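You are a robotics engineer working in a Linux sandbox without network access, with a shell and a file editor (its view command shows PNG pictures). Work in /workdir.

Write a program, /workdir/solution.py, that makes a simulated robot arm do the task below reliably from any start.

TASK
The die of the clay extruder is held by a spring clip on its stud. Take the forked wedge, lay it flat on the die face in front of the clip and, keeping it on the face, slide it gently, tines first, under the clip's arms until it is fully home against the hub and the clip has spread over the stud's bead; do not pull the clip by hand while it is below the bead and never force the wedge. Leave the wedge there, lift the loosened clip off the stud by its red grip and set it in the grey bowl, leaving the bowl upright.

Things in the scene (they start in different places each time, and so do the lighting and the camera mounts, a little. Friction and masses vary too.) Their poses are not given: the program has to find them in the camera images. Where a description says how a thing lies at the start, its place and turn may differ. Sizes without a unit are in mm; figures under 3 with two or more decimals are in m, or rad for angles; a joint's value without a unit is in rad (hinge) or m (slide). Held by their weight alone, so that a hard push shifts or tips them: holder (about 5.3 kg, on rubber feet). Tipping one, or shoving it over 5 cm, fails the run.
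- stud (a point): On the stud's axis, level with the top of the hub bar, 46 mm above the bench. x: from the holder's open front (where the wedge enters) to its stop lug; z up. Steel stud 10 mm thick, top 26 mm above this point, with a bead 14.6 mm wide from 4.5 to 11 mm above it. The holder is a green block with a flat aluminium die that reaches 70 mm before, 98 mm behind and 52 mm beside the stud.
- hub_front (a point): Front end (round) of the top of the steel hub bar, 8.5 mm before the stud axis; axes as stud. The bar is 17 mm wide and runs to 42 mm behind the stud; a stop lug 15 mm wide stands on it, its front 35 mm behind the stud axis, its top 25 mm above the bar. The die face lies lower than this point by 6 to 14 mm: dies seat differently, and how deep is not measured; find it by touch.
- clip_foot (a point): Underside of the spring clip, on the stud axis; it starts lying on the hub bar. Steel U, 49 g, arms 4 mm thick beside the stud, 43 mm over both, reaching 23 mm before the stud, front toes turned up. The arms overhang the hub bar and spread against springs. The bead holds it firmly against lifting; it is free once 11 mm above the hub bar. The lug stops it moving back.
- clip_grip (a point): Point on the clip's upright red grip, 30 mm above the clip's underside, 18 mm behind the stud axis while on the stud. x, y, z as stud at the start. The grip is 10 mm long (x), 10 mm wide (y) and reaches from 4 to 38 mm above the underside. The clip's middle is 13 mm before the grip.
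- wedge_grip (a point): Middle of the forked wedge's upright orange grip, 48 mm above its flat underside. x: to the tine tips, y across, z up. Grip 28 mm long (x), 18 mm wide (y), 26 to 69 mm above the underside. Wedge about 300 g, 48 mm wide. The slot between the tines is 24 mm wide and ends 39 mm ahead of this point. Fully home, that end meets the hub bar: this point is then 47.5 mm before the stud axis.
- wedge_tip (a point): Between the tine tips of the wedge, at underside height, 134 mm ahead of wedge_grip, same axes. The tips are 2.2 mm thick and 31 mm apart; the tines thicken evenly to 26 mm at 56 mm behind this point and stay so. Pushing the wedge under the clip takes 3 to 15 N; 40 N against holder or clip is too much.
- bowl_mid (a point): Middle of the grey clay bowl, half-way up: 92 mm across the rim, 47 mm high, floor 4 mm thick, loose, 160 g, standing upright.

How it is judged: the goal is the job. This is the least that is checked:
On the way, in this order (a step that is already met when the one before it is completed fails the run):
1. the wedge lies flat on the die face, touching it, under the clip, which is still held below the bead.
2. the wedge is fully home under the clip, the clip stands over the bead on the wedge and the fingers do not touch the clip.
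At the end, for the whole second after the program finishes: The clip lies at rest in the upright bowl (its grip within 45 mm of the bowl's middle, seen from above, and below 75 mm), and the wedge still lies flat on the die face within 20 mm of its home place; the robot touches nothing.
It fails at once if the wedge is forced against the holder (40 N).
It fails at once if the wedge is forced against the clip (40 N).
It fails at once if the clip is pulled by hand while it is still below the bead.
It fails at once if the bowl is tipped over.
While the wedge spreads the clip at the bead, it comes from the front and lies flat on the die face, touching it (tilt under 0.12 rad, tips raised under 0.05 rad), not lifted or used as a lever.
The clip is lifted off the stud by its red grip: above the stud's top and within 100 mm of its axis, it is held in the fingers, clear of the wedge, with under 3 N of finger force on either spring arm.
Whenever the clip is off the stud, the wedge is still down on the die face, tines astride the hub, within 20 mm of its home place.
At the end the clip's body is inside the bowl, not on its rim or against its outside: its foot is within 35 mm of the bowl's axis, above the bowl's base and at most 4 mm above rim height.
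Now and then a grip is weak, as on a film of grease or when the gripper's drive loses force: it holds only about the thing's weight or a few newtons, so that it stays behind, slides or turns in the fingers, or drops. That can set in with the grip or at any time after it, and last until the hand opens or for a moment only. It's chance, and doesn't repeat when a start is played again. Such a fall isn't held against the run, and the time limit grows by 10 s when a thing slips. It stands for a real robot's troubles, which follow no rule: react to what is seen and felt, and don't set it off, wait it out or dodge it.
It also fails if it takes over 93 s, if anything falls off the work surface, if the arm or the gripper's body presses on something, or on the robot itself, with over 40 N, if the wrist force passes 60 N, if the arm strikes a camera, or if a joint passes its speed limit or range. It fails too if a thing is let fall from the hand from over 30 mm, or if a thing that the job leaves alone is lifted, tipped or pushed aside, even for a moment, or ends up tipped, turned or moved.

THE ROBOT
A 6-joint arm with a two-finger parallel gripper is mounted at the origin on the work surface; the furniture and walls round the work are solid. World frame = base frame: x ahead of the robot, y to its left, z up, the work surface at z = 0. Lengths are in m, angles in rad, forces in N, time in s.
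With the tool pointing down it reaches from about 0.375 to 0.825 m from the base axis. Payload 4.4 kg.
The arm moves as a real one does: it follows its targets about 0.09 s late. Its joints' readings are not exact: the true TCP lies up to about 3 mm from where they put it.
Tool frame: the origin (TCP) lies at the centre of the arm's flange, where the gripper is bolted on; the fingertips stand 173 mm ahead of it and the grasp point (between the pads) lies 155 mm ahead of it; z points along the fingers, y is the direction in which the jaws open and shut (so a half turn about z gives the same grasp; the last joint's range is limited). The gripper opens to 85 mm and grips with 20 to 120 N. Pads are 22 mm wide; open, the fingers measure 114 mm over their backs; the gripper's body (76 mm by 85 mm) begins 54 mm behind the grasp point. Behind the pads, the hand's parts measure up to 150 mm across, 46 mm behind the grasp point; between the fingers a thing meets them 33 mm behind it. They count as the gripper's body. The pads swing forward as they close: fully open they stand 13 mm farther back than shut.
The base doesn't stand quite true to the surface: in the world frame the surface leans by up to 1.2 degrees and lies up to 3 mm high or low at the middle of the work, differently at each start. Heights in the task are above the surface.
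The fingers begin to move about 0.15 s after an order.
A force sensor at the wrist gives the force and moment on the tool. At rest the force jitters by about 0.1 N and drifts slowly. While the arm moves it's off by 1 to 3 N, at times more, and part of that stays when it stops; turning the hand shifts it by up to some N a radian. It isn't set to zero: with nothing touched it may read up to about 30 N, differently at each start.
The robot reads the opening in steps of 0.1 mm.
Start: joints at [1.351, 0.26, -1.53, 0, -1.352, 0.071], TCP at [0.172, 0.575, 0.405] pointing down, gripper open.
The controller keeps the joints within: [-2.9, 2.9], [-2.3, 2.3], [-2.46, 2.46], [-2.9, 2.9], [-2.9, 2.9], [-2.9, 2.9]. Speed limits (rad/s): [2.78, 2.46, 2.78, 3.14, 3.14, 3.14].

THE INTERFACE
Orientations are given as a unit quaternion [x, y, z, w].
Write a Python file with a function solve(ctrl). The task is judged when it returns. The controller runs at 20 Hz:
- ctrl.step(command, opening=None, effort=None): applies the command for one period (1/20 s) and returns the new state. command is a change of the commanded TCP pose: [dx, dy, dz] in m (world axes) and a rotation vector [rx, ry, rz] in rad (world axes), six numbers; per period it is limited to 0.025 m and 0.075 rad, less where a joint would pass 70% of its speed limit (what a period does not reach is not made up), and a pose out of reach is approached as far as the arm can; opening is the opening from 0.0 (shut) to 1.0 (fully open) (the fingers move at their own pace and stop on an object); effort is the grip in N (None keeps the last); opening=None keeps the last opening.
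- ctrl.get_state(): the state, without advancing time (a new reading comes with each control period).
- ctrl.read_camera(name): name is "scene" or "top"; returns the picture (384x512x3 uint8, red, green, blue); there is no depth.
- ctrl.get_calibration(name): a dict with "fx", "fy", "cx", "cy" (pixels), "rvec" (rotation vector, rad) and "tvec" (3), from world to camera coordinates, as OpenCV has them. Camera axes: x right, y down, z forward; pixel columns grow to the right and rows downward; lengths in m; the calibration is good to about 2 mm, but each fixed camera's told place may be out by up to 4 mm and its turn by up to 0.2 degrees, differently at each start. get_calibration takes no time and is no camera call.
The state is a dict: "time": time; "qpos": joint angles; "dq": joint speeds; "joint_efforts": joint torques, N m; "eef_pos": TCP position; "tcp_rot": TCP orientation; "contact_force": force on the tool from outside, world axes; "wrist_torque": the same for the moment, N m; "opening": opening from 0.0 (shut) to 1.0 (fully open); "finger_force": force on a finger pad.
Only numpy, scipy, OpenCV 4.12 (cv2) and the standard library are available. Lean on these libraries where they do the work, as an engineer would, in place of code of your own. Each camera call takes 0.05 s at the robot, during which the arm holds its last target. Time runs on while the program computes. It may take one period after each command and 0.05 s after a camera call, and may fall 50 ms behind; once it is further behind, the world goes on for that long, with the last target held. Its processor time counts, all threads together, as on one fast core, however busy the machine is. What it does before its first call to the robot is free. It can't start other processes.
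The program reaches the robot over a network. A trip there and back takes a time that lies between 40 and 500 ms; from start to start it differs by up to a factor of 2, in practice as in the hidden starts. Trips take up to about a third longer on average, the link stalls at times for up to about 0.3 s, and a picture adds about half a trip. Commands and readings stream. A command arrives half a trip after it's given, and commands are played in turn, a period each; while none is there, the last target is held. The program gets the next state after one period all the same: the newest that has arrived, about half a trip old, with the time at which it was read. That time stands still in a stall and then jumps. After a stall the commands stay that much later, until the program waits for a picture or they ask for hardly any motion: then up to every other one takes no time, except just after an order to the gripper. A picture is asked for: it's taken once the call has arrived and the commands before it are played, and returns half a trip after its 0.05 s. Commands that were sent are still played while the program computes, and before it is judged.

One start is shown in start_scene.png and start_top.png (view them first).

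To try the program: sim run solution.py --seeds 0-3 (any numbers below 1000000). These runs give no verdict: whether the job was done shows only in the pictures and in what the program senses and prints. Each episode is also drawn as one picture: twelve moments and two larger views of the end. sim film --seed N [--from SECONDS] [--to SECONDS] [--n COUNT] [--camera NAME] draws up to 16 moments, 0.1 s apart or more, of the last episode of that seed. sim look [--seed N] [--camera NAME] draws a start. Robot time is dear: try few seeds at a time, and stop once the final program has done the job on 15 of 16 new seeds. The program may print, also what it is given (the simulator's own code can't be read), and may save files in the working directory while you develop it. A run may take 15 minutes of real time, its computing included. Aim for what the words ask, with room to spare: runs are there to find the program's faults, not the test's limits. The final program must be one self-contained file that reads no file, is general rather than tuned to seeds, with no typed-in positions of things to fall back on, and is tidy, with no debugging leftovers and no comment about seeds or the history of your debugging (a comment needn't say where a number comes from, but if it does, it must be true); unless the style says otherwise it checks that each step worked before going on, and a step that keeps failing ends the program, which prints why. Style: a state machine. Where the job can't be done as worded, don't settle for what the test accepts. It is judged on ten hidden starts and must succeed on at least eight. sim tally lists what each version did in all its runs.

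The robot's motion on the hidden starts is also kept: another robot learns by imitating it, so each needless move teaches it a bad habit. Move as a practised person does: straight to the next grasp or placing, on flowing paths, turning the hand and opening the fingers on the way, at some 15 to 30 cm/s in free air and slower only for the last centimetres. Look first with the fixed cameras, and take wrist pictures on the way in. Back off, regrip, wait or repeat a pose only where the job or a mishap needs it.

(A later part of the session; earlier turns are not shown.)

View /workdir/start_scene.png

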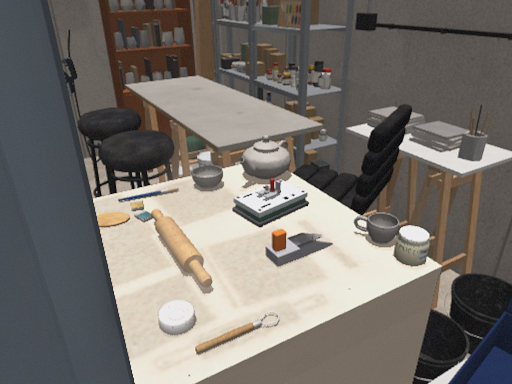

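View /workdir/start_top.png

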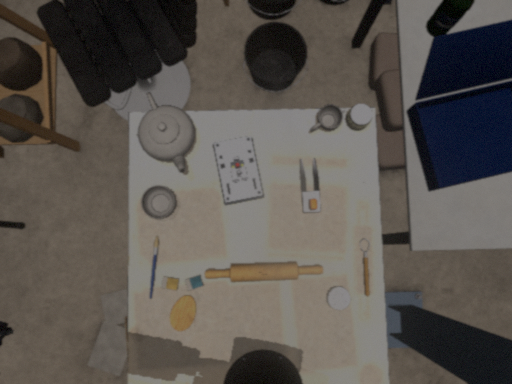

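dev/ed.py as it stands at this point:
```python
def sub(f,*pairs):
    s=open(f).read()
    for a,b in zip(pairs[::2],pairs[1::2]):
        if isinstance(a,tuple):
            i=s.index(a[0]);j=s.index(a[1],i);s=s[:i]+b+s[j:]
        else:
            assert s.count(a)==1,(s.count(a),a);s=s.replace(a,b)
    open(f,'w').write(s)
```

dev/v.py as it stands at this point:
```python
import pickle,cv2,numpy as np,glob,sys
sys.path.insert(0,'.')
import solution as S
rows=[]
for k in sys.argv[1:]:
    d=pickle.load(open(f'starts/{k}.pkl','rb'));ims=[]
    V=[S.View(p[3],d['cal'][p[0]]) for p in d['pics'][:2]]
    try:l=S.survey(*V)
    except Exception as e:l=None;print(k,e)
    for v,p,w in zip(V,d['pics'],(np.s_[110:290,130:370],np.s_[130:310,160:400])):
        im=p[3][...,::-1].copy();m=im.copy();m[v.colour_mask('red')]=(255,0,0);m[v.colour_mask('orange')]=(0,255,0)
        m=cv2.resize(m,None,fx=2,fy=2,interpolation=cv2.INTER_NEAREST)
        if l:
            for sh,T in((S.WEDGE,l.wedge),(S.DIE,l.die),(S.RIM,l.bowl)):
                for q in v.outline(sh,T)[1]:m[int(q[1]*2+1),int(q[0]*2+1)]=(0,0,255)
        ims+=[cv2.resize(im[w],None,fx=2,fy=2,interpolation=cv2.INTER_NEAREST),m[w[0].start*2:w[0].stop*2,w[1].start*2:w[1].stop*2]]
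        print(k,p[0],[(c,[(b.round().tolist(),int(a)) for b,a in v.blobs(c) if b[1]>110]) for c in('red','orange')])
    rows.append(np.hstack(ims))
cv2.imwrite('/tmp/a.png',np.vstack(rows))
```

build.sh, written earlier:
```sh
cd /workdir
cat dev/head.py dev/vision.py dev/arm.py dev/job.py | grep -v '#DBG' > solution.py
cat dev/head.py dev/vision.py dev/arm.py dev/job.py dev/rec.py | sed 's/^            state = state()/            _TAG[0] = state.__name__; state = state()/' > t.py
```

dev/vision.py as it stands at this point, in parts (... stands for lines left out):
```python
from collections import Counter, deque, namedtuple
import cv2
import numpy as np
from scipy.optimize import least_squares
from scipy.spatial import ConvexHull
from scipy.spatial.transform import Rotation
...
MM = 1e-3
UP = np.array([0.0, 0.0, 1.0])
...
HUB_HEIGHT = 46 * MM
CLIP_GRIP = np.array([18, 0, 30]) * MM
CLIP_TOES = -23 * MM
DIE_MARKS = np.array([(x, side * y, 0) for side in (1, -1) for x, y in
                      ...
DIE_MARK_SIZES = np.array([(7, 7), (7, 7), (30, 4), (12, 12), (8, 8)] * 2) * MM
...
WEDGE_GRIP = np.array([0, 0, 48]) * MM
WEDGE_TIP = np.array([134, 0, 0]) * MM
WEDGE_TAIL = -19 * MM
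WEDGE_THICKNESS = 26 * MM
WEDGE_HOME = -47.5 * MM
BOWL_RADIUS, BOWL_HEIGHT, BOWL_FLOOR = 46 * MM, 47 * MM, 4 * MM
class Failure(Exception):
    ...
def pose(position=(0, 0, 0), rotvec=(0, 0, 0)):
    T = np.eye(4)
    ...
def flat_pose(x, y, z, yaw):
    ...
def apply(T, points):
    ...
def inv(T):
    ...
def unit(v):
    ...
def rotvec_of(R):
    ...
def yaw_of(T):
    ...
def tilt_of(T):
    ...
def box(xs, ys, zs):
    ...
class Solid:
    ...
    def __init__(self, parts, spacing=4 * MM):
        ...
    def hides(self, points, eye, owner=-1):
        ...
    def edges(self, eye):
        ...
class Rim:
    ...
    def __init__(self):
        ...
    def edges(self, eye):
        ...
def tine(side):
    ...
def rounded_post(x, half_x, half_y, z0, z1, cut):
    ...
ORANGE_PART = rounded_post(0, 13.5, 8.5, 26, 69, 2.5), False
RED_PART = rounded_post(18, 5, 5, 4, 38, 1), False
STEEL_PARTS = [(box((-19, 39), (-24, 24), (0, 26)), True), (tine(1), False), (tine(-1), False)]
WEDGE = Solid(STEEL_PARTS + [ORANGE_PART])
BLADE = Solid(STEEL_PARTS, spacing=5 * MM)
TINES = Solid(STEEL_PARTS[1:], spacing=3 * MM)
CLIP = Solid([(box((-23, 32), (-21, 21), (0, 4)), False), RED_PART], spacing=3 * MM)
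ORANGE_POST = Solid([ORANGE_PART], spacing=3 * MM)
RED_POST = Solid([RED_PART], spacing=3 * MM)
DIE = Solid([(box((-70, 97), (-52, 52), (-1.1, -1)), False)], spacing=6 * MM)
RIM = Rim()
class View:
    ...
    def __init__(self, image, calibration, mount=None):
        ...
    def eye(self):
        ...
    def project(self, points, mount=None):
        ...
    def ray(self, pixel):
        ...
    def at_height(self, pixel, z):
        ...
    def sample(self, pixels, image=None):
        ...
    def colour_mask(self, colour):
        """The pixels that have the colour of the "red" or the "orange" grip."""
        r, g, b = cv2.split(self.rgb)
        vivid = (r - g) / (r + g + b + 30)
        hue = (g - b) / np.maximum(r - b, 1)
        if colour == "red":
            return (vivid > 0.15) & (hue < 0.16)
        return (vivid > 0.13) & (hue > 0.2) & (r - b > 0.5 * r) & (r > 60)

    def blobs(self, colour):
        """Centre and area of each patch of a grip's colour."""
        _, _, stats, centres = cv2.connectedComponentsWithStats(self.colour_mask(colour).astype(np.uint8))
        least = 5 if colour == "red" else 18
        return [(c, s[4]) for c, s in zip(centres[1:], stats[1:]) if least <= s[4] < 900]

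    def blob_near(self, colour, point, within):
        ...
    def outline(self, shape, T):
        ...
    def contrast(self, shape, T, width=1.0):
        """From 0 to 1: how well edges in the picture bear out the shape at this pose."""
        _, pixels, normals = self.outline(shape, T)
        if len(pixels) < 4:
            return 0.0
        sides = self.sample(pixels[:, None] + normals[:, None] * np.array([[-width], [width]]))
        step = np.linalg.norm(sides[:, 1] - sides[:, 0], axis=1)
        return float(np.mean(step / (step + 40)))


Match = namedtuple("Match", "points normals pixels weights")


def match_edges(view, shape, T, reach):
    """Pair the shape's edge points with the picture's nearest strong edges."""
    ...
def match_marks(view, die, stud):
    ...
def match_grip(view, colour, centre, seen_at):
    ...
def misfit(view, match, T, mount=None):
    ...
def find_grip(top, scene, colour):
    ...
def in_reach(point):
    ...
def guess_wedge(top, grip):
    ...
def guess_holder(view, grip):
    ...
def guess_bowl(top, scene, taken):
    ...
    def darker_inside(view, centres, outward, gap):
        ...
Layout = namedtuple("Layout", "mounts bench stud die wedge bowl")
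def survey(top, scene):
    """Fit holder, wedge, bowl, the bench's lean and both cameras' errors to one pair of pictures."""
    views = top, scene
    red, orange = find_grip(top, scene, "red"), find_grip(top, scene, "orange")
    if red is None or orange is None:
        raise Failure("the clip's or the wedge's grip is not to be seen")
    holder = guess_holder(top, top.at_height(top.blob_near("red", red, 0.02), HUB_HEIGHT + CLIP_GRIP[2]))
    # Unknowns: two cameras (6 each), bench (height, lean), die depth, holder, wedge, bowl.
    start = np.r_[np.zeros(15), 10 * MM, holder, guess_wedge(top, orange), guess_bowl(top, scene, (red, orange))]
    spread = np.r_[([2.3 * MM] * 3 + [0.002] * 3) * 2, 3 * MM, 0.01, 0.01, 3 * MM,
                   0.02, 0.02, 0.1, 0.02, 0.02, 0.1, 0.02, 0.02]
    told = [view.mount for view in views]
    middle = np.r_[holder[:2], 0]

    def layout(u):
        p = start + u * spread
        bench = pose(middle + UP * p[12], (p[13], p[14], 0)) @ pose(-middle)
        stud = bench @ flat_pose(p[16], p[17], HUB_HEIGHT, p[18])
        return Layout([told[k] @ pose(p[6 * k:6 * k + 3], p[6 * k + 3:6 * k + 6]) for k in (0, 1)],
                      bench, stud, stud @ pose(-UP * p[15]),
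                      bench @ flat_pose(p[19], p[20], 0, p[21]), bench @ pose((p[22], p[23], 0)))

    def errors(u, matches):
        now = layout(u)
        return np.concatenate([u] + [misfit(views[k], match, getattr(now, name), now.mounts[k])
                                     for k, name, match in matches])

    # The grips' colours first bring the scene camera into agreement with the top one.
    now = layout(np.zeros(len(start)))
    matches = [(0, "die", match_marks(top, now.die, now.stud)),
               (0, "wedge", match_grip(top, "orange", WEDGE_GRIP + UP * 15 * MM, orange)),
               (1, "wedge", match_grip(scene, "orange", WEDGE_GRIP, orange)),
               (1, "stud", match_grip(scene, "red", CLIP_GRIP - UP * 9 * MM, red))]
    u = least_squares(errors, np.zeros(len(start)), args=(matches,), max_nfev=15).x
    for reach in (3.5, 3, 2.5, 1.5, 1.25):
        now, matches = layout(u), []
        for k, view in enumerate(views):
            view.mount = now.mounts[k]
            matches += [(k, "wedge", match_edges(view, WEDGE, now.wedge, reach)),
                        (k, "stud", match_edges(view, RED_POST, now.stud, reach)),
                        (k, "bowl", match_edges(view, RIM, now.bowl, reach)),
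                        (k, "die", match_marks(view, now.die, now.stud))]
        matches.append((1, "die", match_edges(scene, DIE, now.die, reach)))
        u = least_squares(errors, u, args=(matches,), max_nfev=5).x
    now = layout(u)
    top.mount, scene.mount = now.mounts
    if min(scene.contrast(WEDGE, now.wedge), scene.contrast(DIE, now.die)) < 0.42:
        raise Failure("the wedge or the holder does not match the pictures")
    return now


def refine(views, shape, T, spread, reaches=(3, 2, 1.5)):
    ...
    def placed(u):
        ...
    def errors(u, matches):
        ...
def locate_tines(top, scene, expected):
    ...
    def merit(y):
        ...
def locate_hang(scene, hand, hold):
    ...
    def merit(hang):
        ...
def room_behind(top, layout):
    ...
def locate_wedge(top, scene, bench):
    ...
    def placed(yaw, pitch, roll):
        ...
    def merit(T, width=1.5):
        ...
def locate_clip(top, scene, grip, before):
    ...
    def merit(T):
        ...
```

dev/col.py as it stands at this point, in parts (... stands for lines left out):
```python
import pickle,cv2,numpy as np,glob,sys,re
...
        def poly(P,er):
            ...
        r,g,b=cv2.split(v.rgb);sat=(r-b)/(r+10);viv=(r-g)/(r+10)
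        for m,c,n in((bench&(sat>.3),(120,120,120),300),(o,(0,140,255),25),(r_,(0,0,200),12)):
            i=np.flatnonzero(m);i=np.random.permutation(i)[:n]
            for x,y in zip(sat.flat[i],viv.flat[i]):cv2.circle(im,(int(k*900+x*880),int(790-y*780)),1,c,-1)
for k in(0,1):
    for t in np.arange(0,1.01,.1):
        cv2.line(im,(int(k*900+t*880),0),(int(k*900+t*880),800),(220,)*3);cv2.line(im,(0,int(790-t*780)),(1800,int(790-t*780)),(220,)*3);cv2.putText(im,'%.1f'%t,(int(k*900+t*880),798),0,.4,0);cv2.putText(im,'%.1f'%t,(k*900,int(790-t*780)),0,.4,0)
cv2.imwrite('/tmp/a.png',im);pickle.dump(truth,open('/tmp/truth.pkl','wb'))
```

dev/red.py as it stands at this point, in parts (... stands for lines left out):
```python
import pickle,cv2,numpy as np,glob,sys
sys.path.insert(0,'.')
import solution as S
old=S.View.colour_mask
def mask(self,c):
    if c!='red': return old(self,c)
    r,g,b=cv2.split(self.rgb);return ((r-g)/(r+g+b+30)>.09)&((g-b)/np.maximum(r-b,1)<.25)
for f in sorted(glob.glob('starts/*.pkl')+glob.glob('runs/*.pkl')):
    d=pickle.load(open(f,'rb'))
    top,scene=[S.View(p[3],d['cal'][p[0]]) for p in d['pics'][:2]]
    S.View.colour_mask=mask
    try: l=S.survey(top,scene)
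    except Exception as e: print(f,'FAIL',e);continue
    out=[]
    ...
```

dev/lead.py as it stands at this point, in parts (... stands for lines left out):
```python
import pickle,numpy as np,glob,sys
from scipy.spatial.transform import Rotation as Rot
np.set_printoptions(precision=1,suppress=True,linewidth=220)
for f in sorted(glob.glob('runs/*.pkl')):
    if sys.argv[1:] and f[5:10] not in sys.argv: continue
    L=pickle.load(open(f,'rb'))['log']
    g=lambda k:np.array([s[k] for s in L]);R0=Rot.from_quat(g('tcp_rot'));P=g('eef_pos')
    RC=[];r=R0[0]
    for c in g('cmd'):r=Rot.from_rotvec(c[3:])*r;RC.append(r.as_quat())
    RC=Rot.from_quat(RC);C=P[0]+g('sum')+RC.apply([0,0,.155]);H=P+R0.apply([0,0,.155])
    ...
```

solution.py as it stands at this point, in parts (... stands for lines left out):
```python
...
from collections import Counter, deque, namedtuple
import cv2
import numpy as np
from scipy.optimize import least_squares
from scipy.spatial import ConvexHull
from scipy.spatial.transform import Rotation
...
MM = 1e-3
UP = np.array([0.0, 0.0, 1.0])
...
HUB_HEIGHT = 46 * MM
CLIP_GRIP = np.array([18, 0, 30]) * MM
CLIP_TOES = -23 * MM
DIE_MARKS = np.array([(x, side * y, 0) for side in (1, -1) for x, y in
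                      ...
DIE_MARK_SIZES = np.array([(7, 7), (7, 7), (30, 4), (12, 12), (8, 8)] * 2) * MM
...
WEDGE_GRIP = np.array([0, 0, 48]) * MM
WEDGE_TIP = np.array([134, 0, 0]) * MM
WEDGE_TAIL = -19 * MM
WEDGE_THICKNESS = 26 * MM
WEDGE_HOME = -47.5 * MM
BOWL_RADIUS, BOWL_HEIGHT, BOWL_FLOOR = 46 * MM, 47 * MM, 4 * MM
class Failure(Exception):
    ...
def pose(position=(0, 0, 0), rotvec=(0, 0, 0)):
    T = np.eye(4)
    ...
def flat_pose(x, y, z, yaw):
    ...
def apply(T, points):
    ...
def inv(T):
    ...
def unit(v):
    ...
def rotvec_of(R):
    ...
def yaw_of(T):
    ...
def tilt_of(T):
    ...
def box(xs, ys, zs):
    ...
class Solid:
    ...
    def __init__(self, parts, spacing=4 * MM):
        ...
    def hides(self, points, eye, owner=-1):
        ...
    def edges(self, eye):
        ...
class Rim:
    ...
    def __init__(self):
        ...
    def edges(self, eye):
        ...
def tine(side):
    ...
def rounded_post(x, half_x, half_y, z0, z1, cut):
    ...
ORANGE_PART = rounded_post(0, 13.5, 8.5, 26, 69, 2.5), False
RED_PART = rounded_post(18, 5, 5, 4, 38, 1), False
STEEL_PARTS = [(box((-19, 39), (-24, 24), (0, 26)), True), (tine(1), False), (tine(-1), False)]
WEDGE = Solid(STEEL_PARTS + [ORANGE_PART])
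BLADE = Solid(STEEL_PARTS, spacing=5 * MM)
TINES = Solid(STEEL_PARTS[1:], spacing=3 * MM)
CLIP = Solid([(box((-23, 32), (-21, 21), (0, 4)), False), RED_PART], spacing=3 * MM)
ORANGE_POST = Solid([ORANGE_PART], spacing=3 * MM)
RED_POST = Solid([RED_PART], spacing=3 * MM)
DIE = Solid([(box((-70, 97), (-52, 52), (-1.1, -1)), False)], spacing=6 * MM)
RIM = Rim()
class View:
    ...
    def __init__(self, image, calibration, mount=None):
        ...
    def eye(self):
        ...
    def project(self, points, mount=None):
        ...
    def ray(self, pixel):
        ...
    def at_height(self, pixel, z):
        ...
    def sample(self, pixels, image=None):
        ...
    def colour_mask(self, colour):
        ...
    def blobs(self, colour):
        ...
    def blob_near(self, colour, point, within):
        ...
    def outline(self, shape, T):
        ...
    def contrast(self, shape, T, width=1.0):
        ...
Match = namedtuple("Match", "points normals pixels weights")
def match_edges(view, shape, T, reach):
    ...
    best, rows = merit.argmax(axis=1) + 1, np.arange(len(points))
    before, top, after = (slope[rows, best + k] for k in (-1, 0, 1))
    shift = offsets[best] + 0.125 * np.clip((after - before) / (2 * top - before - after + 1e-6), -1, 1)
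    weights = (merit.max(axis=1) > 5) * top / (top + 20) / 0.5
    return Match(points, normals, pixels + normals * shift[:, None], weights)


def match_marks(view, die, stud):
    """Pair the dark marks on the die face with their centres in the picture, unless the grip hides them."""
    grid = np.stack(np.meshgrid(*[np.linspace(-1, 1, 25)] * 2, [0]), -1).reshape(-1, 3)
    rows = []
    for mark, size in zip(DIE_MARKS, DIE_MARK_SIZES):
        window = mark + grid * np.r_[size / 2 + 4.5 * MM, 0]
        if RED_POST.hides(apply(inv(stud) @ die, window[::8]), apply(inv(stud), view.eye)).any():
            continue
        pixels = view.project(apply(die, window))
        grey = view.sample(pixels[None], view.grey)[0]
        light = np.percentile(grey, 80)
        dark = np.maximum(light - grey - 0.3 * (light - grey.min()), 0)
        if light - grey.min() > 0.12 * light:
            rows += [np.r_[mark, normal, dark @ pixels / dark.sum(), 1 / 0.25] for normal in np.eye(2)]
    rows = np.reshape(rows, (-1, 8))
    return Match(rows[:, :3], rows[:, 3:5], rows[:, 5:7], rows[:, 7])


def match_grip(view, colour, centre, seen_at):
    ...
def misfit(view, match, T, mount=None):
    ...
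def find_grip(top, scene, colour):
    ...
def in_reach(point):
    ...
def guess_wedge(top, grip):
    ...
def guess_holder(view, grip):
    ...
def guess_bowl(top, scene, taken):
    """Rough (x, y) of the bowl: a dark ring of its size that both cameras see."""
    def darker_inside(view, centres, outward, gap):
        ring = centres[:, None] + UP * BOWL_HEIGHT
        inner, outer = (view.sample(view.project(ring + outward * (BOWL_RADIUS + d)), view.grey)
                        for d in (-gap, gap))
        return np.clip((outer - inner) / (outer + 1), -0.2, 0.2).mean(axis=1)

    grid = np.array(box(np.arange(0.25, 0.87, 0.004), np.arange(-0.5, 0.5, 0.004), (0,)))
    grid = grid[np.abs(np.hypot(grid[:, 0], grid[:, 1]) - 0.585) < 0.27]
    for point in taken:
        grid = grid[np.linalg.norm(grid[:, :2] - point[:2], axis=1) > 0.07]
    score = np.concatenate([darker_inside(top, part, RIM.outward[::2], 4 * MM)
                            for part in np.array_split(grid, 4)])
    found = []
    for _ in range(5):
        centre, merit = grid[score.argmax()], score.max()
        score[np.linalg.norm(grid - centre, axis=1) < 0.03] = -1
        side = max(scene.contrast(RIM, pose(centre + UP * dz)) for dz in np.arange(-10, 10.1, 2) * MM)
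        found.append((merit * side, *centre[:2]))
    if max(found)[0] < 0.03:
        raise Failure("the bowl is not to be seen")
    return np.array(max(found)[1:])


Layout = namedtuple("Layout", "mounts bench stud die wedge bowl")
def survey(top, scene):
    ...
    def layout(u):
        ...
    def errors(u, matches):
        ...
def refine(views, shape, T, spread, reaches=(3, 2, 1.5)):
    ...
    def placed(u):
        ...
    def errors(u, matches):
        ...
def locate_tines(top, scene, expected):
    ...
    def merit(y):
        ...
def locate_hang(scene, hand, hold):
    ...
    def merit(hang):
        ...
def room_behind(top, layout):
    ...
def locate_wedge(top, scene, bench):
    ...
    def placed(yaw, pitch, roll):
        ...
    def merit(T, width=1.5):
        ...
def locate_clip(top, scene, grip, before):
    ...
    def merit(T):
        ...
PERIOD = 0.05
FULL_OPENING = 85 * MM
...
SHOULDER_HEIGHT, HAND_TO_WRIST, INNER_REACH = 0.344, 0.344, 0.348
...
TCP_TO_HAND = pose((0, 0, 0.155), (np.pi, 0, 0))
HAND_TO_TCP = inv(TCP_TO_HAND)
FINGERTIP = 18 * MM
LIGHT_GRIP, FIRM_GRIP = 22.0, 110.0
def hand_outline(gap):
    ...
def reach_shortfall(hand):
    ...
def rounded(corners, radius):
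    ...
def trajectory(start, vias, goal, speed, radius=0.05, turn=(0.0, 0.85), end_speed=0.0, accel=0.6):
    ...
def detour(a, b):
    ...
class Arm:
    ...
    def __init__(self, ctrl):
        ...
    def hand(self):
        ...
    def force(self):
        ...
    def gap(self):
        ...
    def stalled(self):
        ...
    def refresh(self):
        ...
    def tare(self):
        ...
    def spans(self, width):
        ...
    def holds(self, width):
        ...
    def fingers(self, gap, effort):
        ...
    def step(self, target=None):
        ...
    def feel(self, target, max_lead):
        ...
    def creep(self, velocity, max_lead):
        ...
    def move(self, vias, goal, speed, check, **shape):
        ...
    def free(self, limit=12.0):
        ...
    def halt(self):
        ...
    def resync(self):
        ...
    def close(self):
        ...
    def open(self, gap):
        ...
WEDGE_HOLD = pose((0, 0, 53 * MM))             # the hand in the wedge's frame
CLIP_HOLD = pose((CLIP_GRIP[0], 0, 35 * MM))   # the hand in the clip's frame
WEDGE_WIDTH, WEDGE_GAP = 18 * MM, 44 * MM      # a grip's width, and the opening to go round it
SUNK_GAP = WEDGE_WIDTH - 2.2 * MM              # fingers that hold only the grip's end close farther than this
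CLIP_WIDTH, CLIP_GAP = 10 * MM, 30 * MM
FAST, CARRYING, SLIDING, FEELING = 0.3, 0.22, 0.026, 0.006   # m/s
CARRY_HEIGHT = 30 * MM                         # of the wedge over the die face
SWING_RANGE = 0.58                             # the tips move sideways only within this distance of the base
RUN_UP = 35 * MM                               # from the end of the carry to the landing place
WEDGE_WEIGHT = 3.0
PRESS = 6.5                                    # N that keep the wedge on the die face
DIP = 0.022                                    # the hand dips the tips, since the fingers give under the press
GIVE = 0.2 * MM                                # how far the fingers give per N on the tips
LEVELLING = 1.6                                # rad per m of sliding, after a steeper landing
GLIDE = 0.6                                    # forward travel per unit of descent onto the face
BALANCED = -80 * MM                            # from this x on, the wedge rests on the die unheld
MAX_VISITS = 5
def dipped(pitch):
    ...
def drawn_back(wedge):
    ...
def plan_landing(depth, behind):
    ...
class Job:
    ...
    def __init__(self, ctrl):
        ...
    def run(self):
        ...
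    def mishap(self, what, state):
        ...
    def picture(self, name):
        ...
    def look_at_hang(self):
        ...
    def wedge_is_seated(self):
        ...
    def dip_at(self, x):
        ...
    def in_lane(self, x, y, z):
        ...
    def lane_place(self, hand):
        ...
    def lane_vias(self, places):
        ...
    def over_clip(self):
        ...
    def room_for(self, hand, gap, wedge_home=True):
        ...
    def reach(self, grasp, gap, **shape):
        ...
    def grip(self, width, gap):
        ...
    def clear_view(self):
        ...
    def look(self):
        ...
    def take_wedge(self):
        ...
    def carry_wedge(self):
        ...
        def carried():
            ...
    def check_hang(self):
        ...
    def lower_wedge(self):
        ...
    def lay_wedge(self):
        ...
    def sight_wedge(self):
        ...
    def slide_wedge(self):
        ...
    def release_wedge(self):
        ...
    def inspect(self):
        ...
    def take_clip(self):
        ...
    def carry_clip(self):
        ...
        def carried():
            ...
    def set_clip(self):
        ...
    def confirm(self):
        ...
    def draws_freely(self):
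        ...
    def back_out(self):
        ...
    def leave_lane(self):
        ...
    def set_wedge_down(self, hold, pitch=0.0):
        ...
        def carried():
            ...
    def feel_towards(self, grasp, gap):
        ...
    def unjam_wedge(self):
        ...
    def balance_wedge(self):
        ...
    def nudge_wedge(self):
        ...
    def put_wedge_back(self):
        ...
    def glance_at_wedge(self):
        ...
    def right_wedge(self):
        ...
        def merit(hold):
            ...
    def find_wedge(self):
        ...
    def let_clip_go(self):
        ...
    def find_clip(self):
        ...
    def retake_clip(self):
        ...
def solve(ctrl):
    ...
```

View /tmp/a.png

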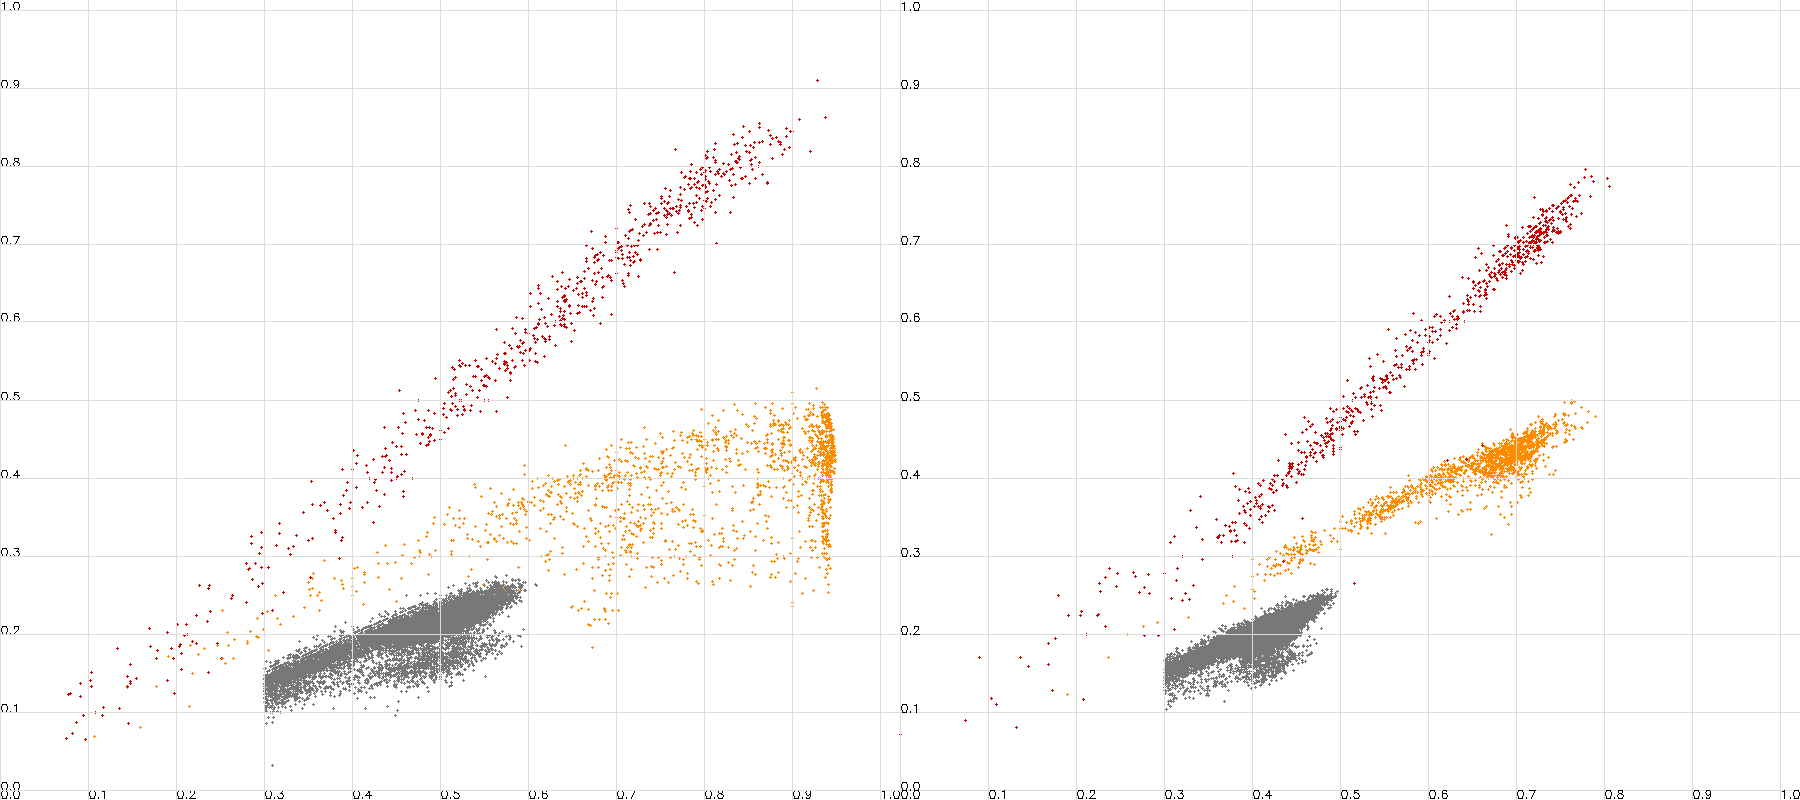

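```bash
cd /workdir && cat > /tmp/e.py <<'E'
import sys; sys.path.insert(0,'dev')
from ed import sub
sub('dev/vision.py',
("        vivid = (r - g) / (r + g + b + 30)","    def blobs("),'''        less_green, less_blue = (r - g) / (r + 10), (r - b) / (r + 10)
        if colour == "red":
            return (less_green > 0.17) & (less_green > 0.8 * less_blue) & (r > 50)
        unlike_wood = (less_green > 0.11 + 0.34 * less_blue) | (less_blue > 0.63)
        return unlike_wood & (less_blue > 0.33) & (less_green < 0.8 * less_blue) & (r > 50)

''',
"""        return float(np.mean(step / (step + 40)))
""",'''        return float(np.mean(step / (step + 40)))

    def distinctness(self, shape, T):
        """The contrast at this pose over that of poses beside it; near 1 if the shape is not there."""
        beside = [self.contrast(shape, pose(self.mount[:3, :3] @ shift * 7 * MM) @ T)
                  for shift in box((-1, 1), (-1, 1), (0,))]
        return self.contrast(shape, T) / (np.mean(beside) + 1e-6)
''',
"min(scene.contrast(WEDGE, now.wedge), scene.contrast(DIE, now.die)) < 0.42","min(scene.distinctness(WEDGE, now.wedge), scene.distinctness(DIE, now.die)) < 1.0")
E
python3 /tmp/e.py && sh dev/build.sh; cat > dev/chk.py <<'E'
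import pickle,cv2,numpy as np,glob,sys
sys.path.insert(0,'.')
import solution as S
np.set_printoptions(precision=2,suppress=True,linewidth=200)
T=pickle.load(open('/tmp/truth.pkl','rb'));R=[];W=[];rng=np.random.default_rng(0)
for f in sorted(glob.glob('starts/*.pkl')+glob.glob('runs/*.pkl')):
    d=pickle.load(open(f,'rb'))
    top,scene=[S.View(p[3],d['cal'][p[0]]) for p in d['pics'][:2]]
    try: l=S.survey(top,scene)
    except Exception as e: print(f,'FAIL',e);continue
    dev=max(np.abs(a-b)[:3,3].max() for a,b in zip(l[2:],T[f][2:]))*1e3
    if dev>1: print(f,'moved',dev)
    row=[]
    for v in(top,scene):
        for c,p in(('red',S.apply(l.stud,S.CLIP_GRIP)),('orange',S.apply(l.wedge,S.WEDGE_GRIP))):
            q=v.project(p);bl=v.blobs(c);row+=[max([a for b,a in bl if np.linalg.norm(b-q)<9],default=0)]
    row+=[scene.distinctness(S.WEDGE,l.wedge),scene.distinctness(S.DIE,l.die),top.distinctness(S.WEDGE,l.wedge),scene.distinctness(S.RIM,l.bowl),top.distinctness(S.RIM,l.bowl),scene.contrast(S.WEDGE,l.wedge)+top.contrast(S.WEDGE,l.wedge),scene.contrast(S.ORANGE_POST,l.wedge)]
    R.append(row)
    for _ in range(4):
        s=S.pose(S.UP*rng.choice([-1,1])*rng.uniform(.005,.012));W.append([scene.distinctness(S.WEDGE,s@l.wedge),scene.distinctness(S.DIE,s@l.die)])
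print(np.percentile(R,[0,5,50,100],axis=0));print(np.percentile(W,[50,90,98,100],axis=0))
E
python3 dev/chk.py
```

```text
starts/50147.pkl moved 5.6441605639101775
[[  9.    46.    45.   140.     1.77   1.28   1.4    0.82   1.27   0.95   0.64]
 [ 19.    58.2   47.05 160.05   1.86   1.49   1.59   1.59   1.36   1.02   0.7 ]
 [ 24.    74.    56.   187.5    2.22   1.65   1.94   2.35   1.64   1.22   0.76]
 [ 31.    94.    81.   405.     3.83   2.23   2.72   3.     2.05   1.32   0.82]]
[[1.05 0.83]
 [1.29 1.09]
 [1.45 1.25]
 [1.75 1.31]]
```

```bash
cd /workdir && sed -i 's/    R.append(row)/    R.append(row)\n    if row[7]<1.6 or row[5]<1.45 or row[0]<14 or dev>1: print(f,np.array(row),[round(np.abs(a-b)[:3,3].max()*1e3,1) for a,b in zip(l[2:],T[f][2:])])/' dev/chk.py && python3 dev/chk.py | tee /tmp/o.txt; python3 dev/v.py $(grep -o "starts/[0-9]*" /tmp/o.txt | cut -d/ -f2 | uniq | head -5) >/dev/null
```

View /tmp/a.png

```text
runs/13327.pkl [ 24.    70.    59.   177.     2.56   1.66   1.96   1.58   1.46   1.24   0.81] [np.float64(0.0), np.float64(0.0), np.float64(0.0), np.float64(0.1)]
starts/02807.pkl [ 22.    82.    67.   161.     1.93   1.72   2.15   1.59   1.73   1.18   0.74] [np.float64(0.0), np.float64(0.1), np.float64(0.1), np.float64(0.0)]
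starts/09447.pkl [ 24.    69.    55.   174.     2.13   1.38   1.9    2.77   1.9    1.22   0.79] [np.float64(0.1), np.float64(0.1), np.float64(0.1), np.float64(0.1)]
starts/28919.pkl [  9.    70.    55.   183.     2.1    1.75   1.86   2.55   1.56   1.19   0.76] [np.float64(0.1), np.float64(0.1), np.float64(0.0), np.float64(0.0)]
starts/43831.pkl [ 23.    82.    59.   351.     2.9    2.04   1.64   1.51   1.56   1.01   0.69] [np.float64(0.1), np.float64(0.1), np.float64(0.1), np.float64(0.2)]
starts/50147.pkl moved 5.6441605639101775
starts/50147.pkl [ 27.    71.    61.   274.     2.25   1.51   1.64   0.82   1.66   1.06   0.77] [np.float64(0.1), np.float64(0.2), np.float64(0.1), np.float64(5.6)]
starts/71469.pkl [ 26.    88.    72.   180.     2.2    1.28   1.58   1.86   1.74   0.95   0.69] [np.float64(0.1), np.float64(0.1), np.float64(0.1), np.float64(0.1)]
starts/84705.pkl [ 29.    73.    61.   365.     2.15   1.34   1.81   1.8    1.64   1.26   0.76] [np.float64(0.0), np.float64(0.0), np.float64(0.0), np.float64(0.1)]
[[  9.    46.    45.   140.     1.77   1.28   1.4    0.82   1.27   0.95   0.64]
 [ 19.    58.2   47.05 160.05   1.86   1.49   1.59   1.59   1.36   1.02   0.7 ]
 [ 24.    74.    56.   187.5    2.22   1.65   1.94   2.35   1.64   1.22   0.76]
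 [ 31.    94.    81.   405.     3.83   2.23   2.72   3.     2.05   1.32   0.82]]
[[1.05 0.83]
 [1.29 1.09]
 [1.45 1.25]
 [1.75 1.31]]
```

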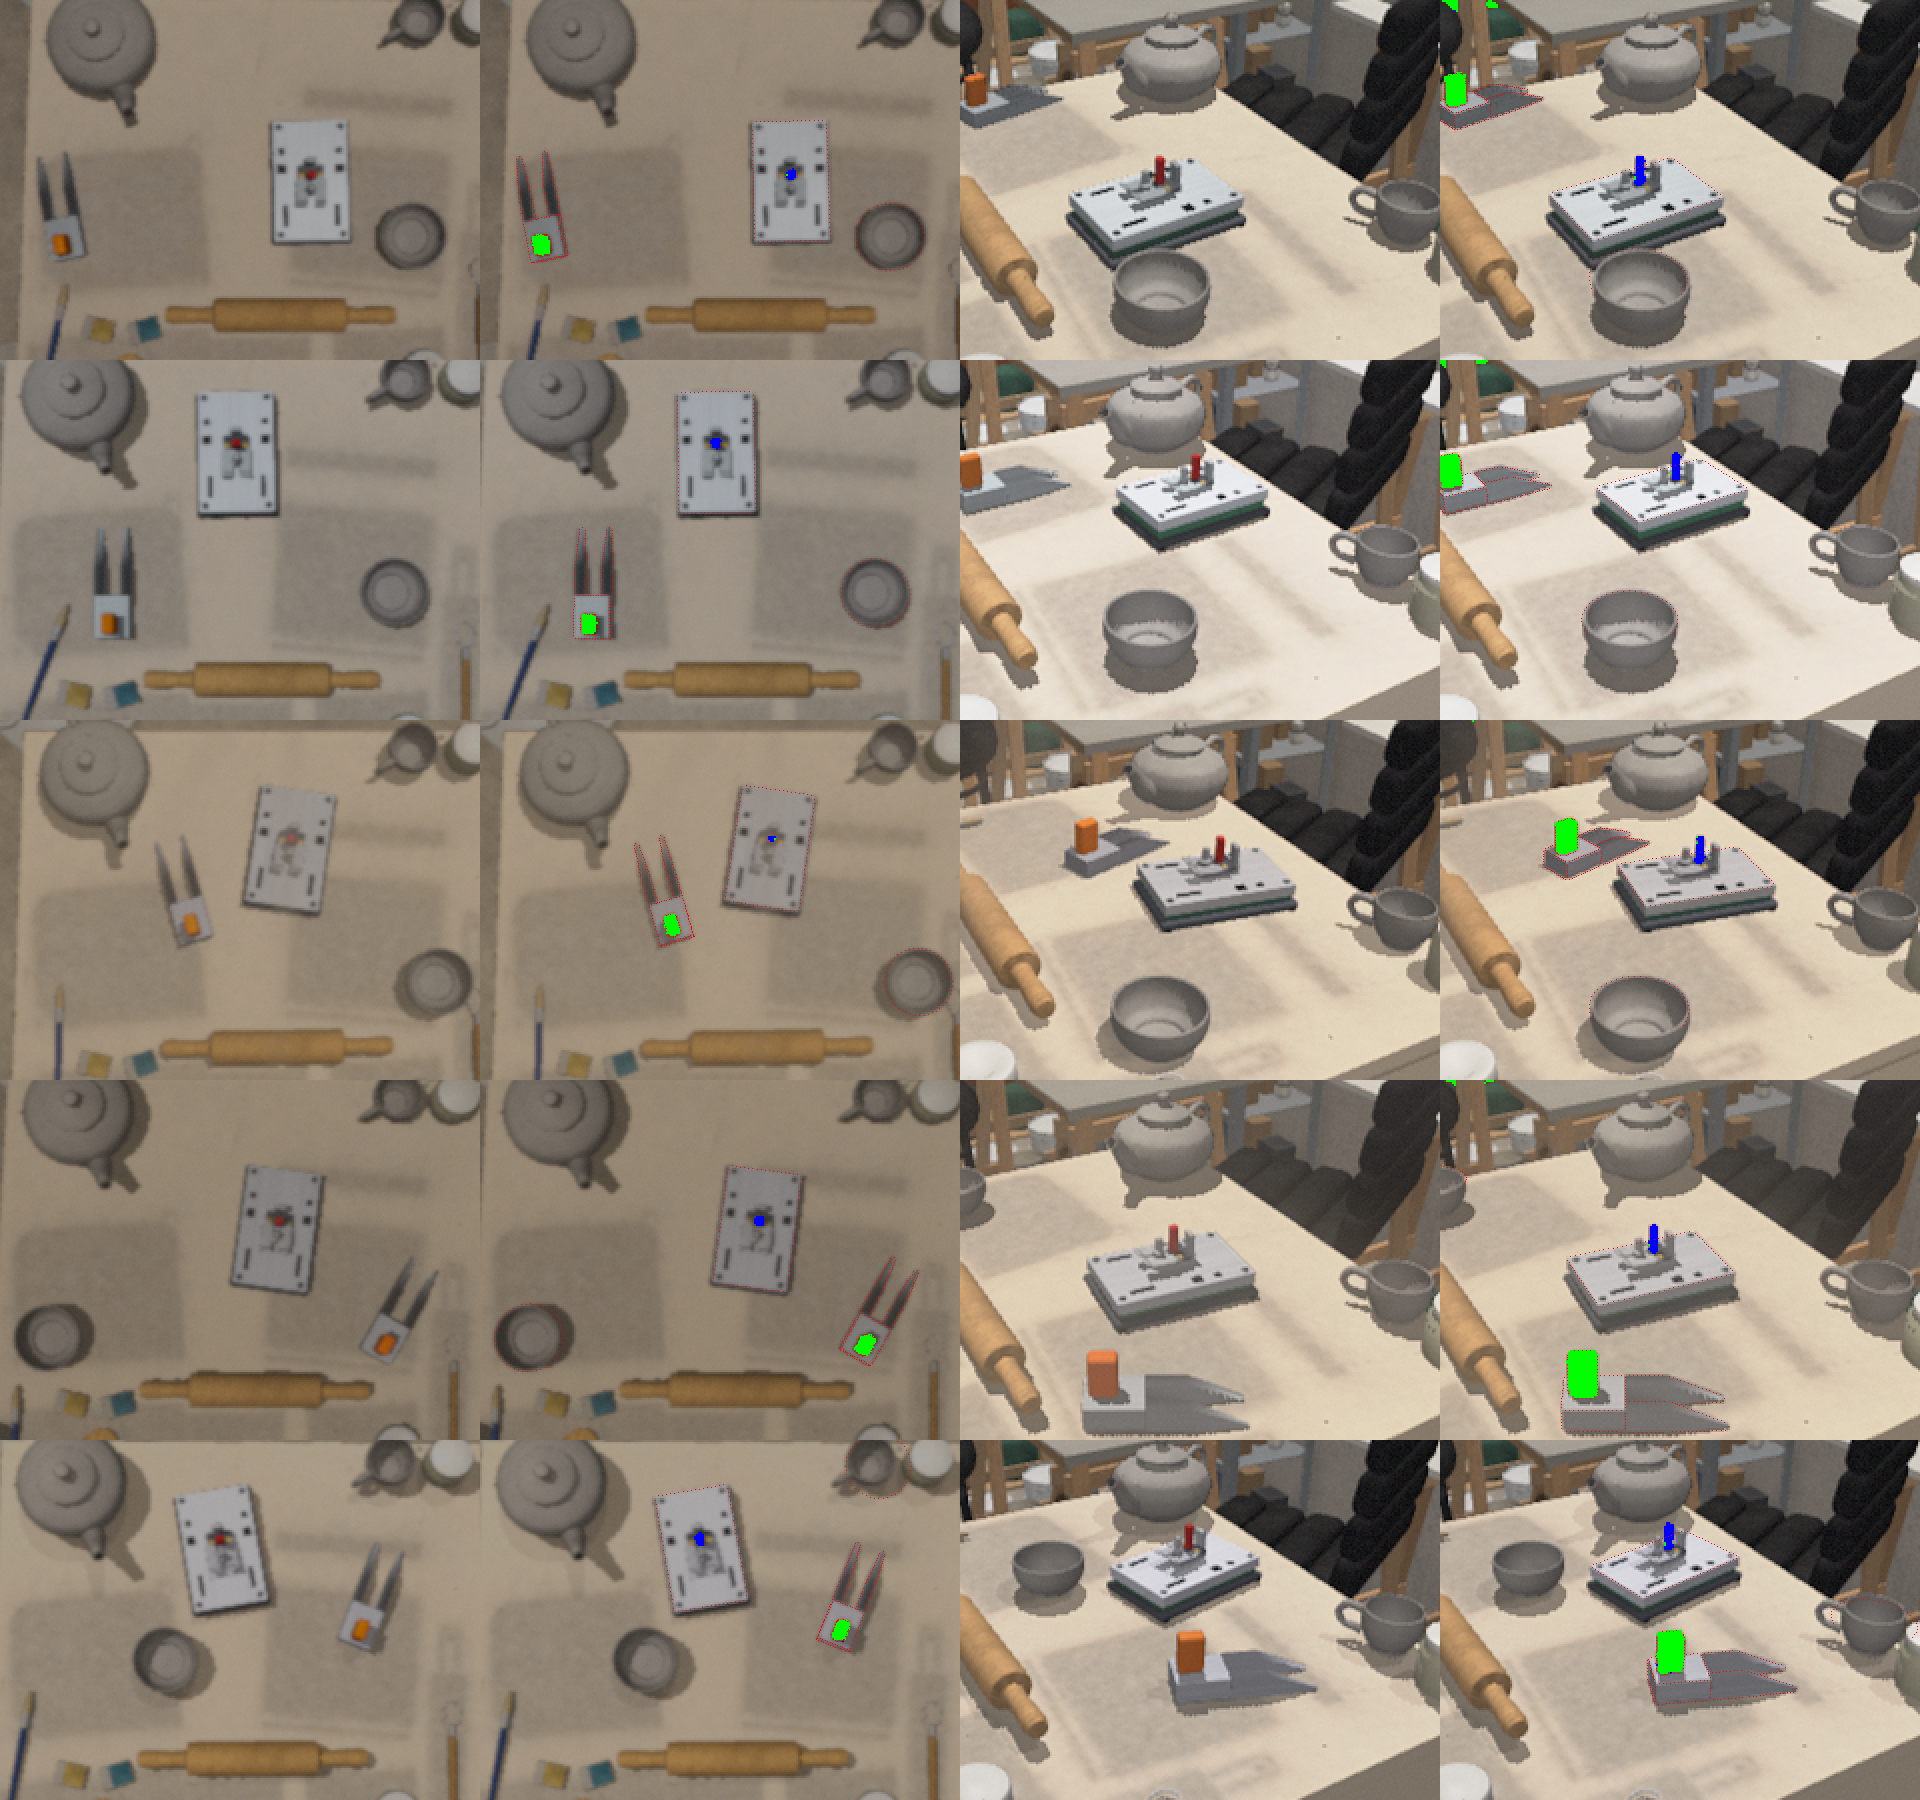

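```bash
cd /workdir && cat > dev/bowl.py <<'E'
import pickle,cv2,numpy as np,glob,sys,time
sys.path.insert(0,'.')
src=open('solution.py').read().replace('    if max(found)[0] < 0.03:','    globals()["FOUND"]=found\n    if max(found)[0] < 0.03:')
S=type(sys)('S');exec(src,S.__dict__);MM=1e-3
np.set_printoptions(precision=2,suppress=True,linewidth=200)
tiles=[];A=[]
for f in sorted(glob.glob('starts/*.pkl')+glob.glob('runs/*.pkl')):
    d=pickle.load(open(f,'rb'))
    top,scene=[S.View(p[3],d['cal'][p[0]]) for p in d['pics'][:2]]
    S.guess_bowl(top,scene,(S.find_grip(top,scene,'red'),S.find_grip(top,scene,'orange')))
    rows=[];t=time.time()
    for m,x,y in S.FOUND:
        T=S.refine([top],S.RIM,S.pose((x,y,0)),(4*MM,4*MM,0,0,0,0),(2.5,1.5))
        U=max((T@S.pose(S.UP*dz) for dz in np.arange(-10,10.1,2)*MM),key=lambda T:scene.contrast(S.RIM,T))
        U=S.refine([scene],S.RIM,U,(3*MM,3*MM,3*MM,0,0,0),(3,1.5))
        r=[]
        for v,P in((top,T),(scene,U)):
            mt=S.match_edges(v,S.RIM,P,2.5);e=((v.project(S.apply(P,mt.points))-mt.pixels)*mt.normals).sum(1)
            r.append(np.mean(mt.weights/2*np.exp(-(e/.8)**2)))
        rows.append([m,*r,r[0]*r[1]*10,x,y])
    rows=np.array(rows);rows=rows[np.argsort(-rows[:,3])]
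    A.append([rows[0,0]/rows[1:,0].max(),rows[0,3]/rows[1,3],rows[0,3]*rows[0,0]/(rows[1:,3]*rows[1:,0]).max(),rows[0,3],rows[1,3],rows[0,3]*rows[0,0],(rows[1:,3]*rows[1:,0]).max(),time.time()-t])
    if min(A[-1][:2])<1.5: print(f,rows[:2].tolist() and rows[:2])
    u,w=top.project(np.r_[rows[0,4:],.045]).astype(int);tiles.append(cv2.resize(d['pics'][0][3][w-30:w+30,u-30:u+30,::-1],(120,120)))
print(np.percentile(A,[0,5,50,100],axis=0).round(3).tolist())
tiles+=[tiles[0]*0]*(-len(tiles)%12);cv2.imwrite('/tmp/a.png',np.vstack([np.hstack(tiles[i:i+12]) for i in range(0,len(tiles),12)]))
E
python3 dev/bowl.py
```

View /tmp/a.png

```text
runs/13327.pkl [[ 0.1   0.36  0.5   1.8   0.42 -0.2 ]
 [ 0.07  0.26  0.41  1.05  0.73 -0.19]]
runs/29759.pkl [[ 0.06  0.33  0.46  1.53  0.45  0.22]
 [ 0.05  0.25  0.25  0.63  0.73 -0.21]]
runs/35949.pkl [[ 0.07  0.29  0.19  0.54  0.43 -0.13]
 [ 0.03  0.24  0.22  0.53  0.72 -0.18]]
runs/39965.pkl [[ 0.09  0.26  0.66  1.74  0.57 -0.14]
 [ 0.06  0.26  0.4   1.02  0.72 -0.19]]
runs/45823.pkl [[ 0.07  0.35  0.57  1.98  0.41 -0.11]
 [ 0.06  0.2   0.35  0.7   0.72 -0.2 ]]
runs/90987.pkl [[ 0.05  0.31  0.42  1.3   0.43 -0.2 ]
 [ 0.04  0.18  0.18  0.32  0.73 -0.18]]
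starts/02807.pkl [[ 0.09  0.46  0.25  1.15  0.42 -0.18]
 [ 0.06  0.27  0.41  1.12  0.73 -0.19]]
starts/09447.pkl [[ 0.06  0.49  0.44  2.19  0.43 -0.19]
 [ 0.05  0.23  0.28  0.64  0.72 -0.22]]
starts/28919.pkl [[ 0.07  0.36  0.56  2.04  0.4  -0.23]
 [ 0.05  0.12  0.3   0.37  0.73 -0.19]]
starts/50147.pkl [[ 0.06  0.38  0.59  2.24  0.45  0.11]
 [ 0.07  0.32  0.37  1.2   0.73 -0.21]]
starts/97677.pkl [[ 0.09  0.3   0.47  1.38  0.43 -0.2 ]
 [ 0.08  0.22  0.37  0.83  0.71 -0.21]]
[[0.859, 1.015, 1.543, 0.54, 0.128, 0.036, 0.002, 0.043], [1.198, 1.668, 1.986, 1.153, 0.143, 0.068, 0.003, 0.044], [2.436, 5.617, 13.004, 2.114, 0.31, 0.192, 0.009, 0.046], [6.877, 21.348, 162.907, 3.611, 1.279, 0.457, 0.082, 0.048]]
```

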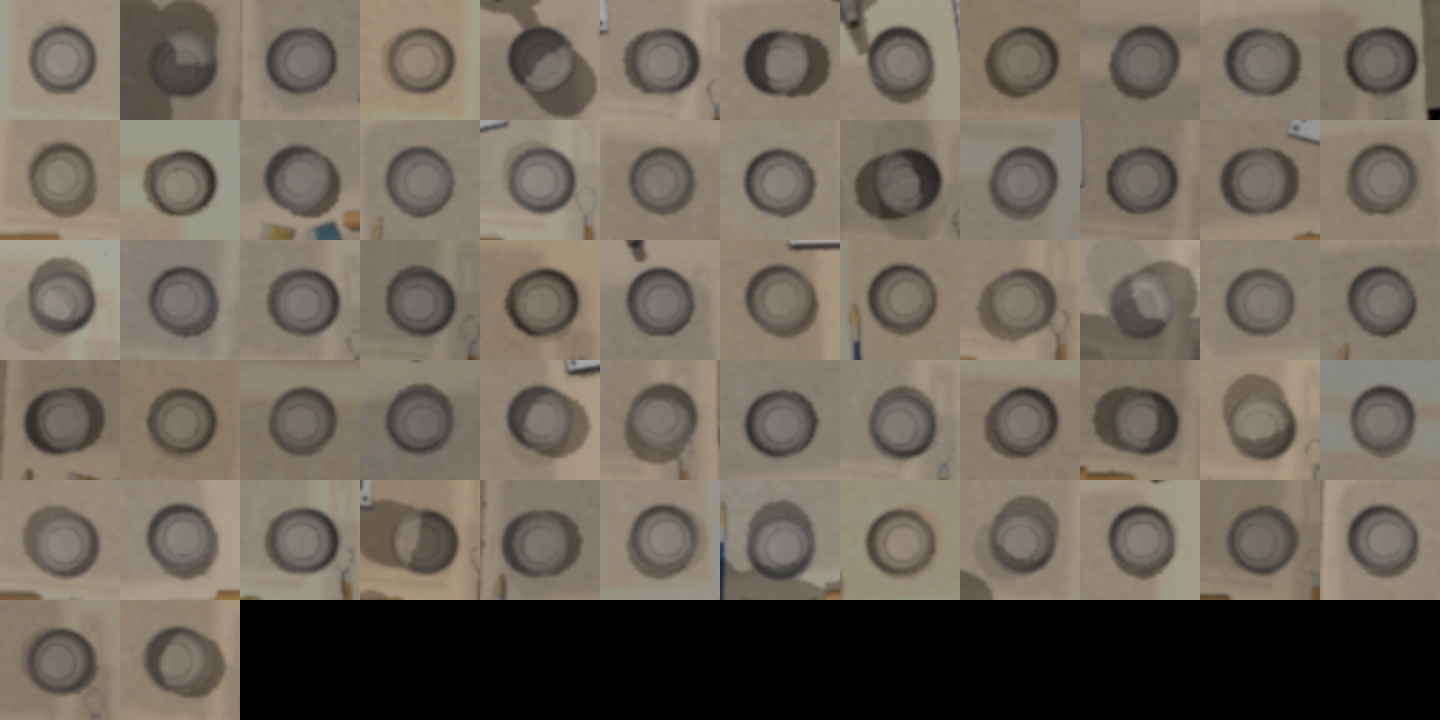

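```bash
cd /workdir && cat > /tmp/e.py <<'E'
import sys; sys.path.insert(0,'dev')
from ed import sub
sub('dev/vision.py',
("\n    def distinctness(","\n\nMatch = "),"",
"def match_marks(",'''def agreement(view, shape, T):
    """From 0 to 1: the share of the shape's outline that lies on edges in the picture, even faint ones."""
    match = match_edges(view, shape, T, 2.5)
    off = np.linalg.norm(view.project(apply(T, match.points)) - match.pixels, axis=1)
    return np.mean(np.minimum(match.weights, 1) * np.exp(-(off / 0.8) ** 2))


def match_marks(''',
("        side = max(scene.contrast(RIM","\n\nLayout = "),'''        above = refine([top], RIM, pose(centre), (4 * MM, 4 * MM, 0, 0, 0, 0), (2.5, 1.5))
        aside = max((pose(UP * dz) @ above for dz in np.arange(-10, 10.1, 2) * MM),
                    key=lambda T: scene.contrast(RIM, T))
        merit *= scene.contrast(RIM, aside)
        aside = refine([scene], RIM, aside, (3 * MM, 3 * MM, 3 * MM, 0, 0, 0), (3, 1.5))
        found.append((merit * agreement(top, RIM, above) * agreement(scene, RIM, aside), *centre[:2]))
    if max(found)[0] < 0.003:
        raise Failure("the bowl is not to be seen")
    return np.array(max(found)[1:])
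''',
"min(scene.distinctness(WEDGE, now.wedge), scene.distinctness(DIE, now.die)) < 1.0","min(agreement(scene, WEDGE, now.wedge), agreement(scene, DIE, now.die)) < 0.2")
E
python3 /tmp/e.py && sh dev/build.sh; cat > dev/chk.py <<'E'
import pickle,cv2,numpy as np,glob,sys
src=open('solution.py').read().replace('    if max(found)[0] < 0.0','    globals()["FOUND"]=sorted(found)\n    if max(found)[0] < 0.0')
S=type(sys)('S');exec(src,S.__dict__)
np.set_printoptions(precision=3,suppress=True,linewidth=200)
T=pickle.load(open('/tmp/truth.pkl','rb'));R=[];W=[];rng=np.random.default_rng(0)
for f in sorted(glob.glob('starts/*.pkl')+glob.glob('runs/*.pkl')):
    d=pickle.load(open(f,'rb'))
    top,scene=[S.View(p[3],d['cal'][p[0]]) for p in d['pics'][:2]]
    try: l=S.survey(top,scene)
    except Exception as e: print(f,'FAIL',e);continue
    if f in T:
        dev=[round(float(np.abs(a-b)[:3,3].max()*1e3),1) for a,b in zip(l[2:],T[f][2:])]
        if max(dev)>1: print(f,'moved',dev)
    F=S.FOUND
    R.append([F[-1][0],F[-2][0],F[-1][0]/F[-2][0],S.agreement(scene,S.WEDGE,l.wedge),S.agreement(scene,S.DIE,l.die),S.agreement(top,S.WEDGE,l.wedge),S.agreement(scene,S.RIM,l.bowl),S.agreement(top,S.RIM,l.bowl)])
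    if R[-1][2]<1.6 or R[-1][6]<.5: print(f,np.array(R[-1]),l.bowl[:2,3])
    for _ in range(4):
        s=S.pose(S.UP*rng.choice([-1,1])*rng.uniform(.005,.012));W.append([S.agreement(scene,S.WEDGE,s@l.wedge),S.agreement(scene,S.DIE,s@l.die)])
print(np.percentile(R,[0,5,50,100],axis=0));print(np.percentile(W,[50,90,98,100],axis=0))
E
python3 dev/chk.py; sed -n '/^def guess_bowl/,/^Layout/p' solution.py
```

```text
starts/02807.pkl [0.023 0.015 1.558 0.722 0.833 0.734 0.625 0.668] [ 0.425 -0.185]
starts/50147.pkl moved [0.3, 0.3, 0.3, 315.9]
[[  0.009   0.001   1.558   0.54    0.386   0.571   0.502   0.376]
 [  0.017   0.001   2.142   0.638   0.635   0.588   0.548   0.493]
 [  0.042   0.002  13.807   0.752   0.749   0.694   0.672   0.592]
 [  0.086   0.017 121.336   0.839   0.852   0.793   0.816   0.889]]
[[0.263 0.189]
 [0.338 0.273]
 [0.37  0.363]
 [0.42  0.41 ]]
def guess_bowl(top, scene, taken):
    """Rough (x, y) of the bowl: a dark ring of its size that both cameras see."""
    def darker_inside(view, centres, outward, gap):
        ring = centres[:, None] + UP * BOWL_HEIGHT
        inner, outer = (view.sample(view.project(ring + outward * (BOWL_RADIUS + d)), view.grey)
                        for d in (-gap, gap))
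        return np.clip((outer - inner) / (outer + 1), -0.2, 0.2).mean(axis=1)

    grid = np.array(box(np.arange(0.25, 0.87, 0.004), np.arange(-0.5, 0.5, 0.004), (0,)))
    grid = grid[np.abs(np.hypot(grid[:, 0], grid[:, 1]) - 0.585) < 0.27]
    for point in taken:
        grid = grid[np.linalg.norm(grid[:, :2] - point[:2], axis=1) > 0.07]
    score = np.concatenate([darker_inside(top, part, RIM.outward[::2], 4 * MM)
                            for part in np.array_split(grid, 4)])
    found = []
    for _ in range(5):
        centre, merit = grid[score.argmax()], score.max()
        score[np.linalg.norm(grid - centre, axis=1) < 0.03] = -1
        above = refine([top], RIM, pose(centre), (4 * MM, 4 * MM, 0, 0, 0, 0), (2.5, 1.5))
        aside = max((pose(UP * dz) @ above for dz in np.arange(-10, 10.1, 2) * MM),
                    key=lambda T: scene.contrast(RIM, T))
        merit *= scene.contrast(RIM, aside)
        aside = refine([scene], RIM, aside, (3 * MM, 3 * MM, 3 * MM, 0, 0, 0), (3, 1.5))
        found.append((merit * agreement(top, RIM, above) * agreement(scene, RIM, aside), *centre[:2]))
    if max(found)[0] < 0.003:
        raise Failure("the bowl is not to be seen")
    return np.array(max(found)[1:])


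Layout = namedtuple("Layout", "mounts bench stud die wedge bowl")
```

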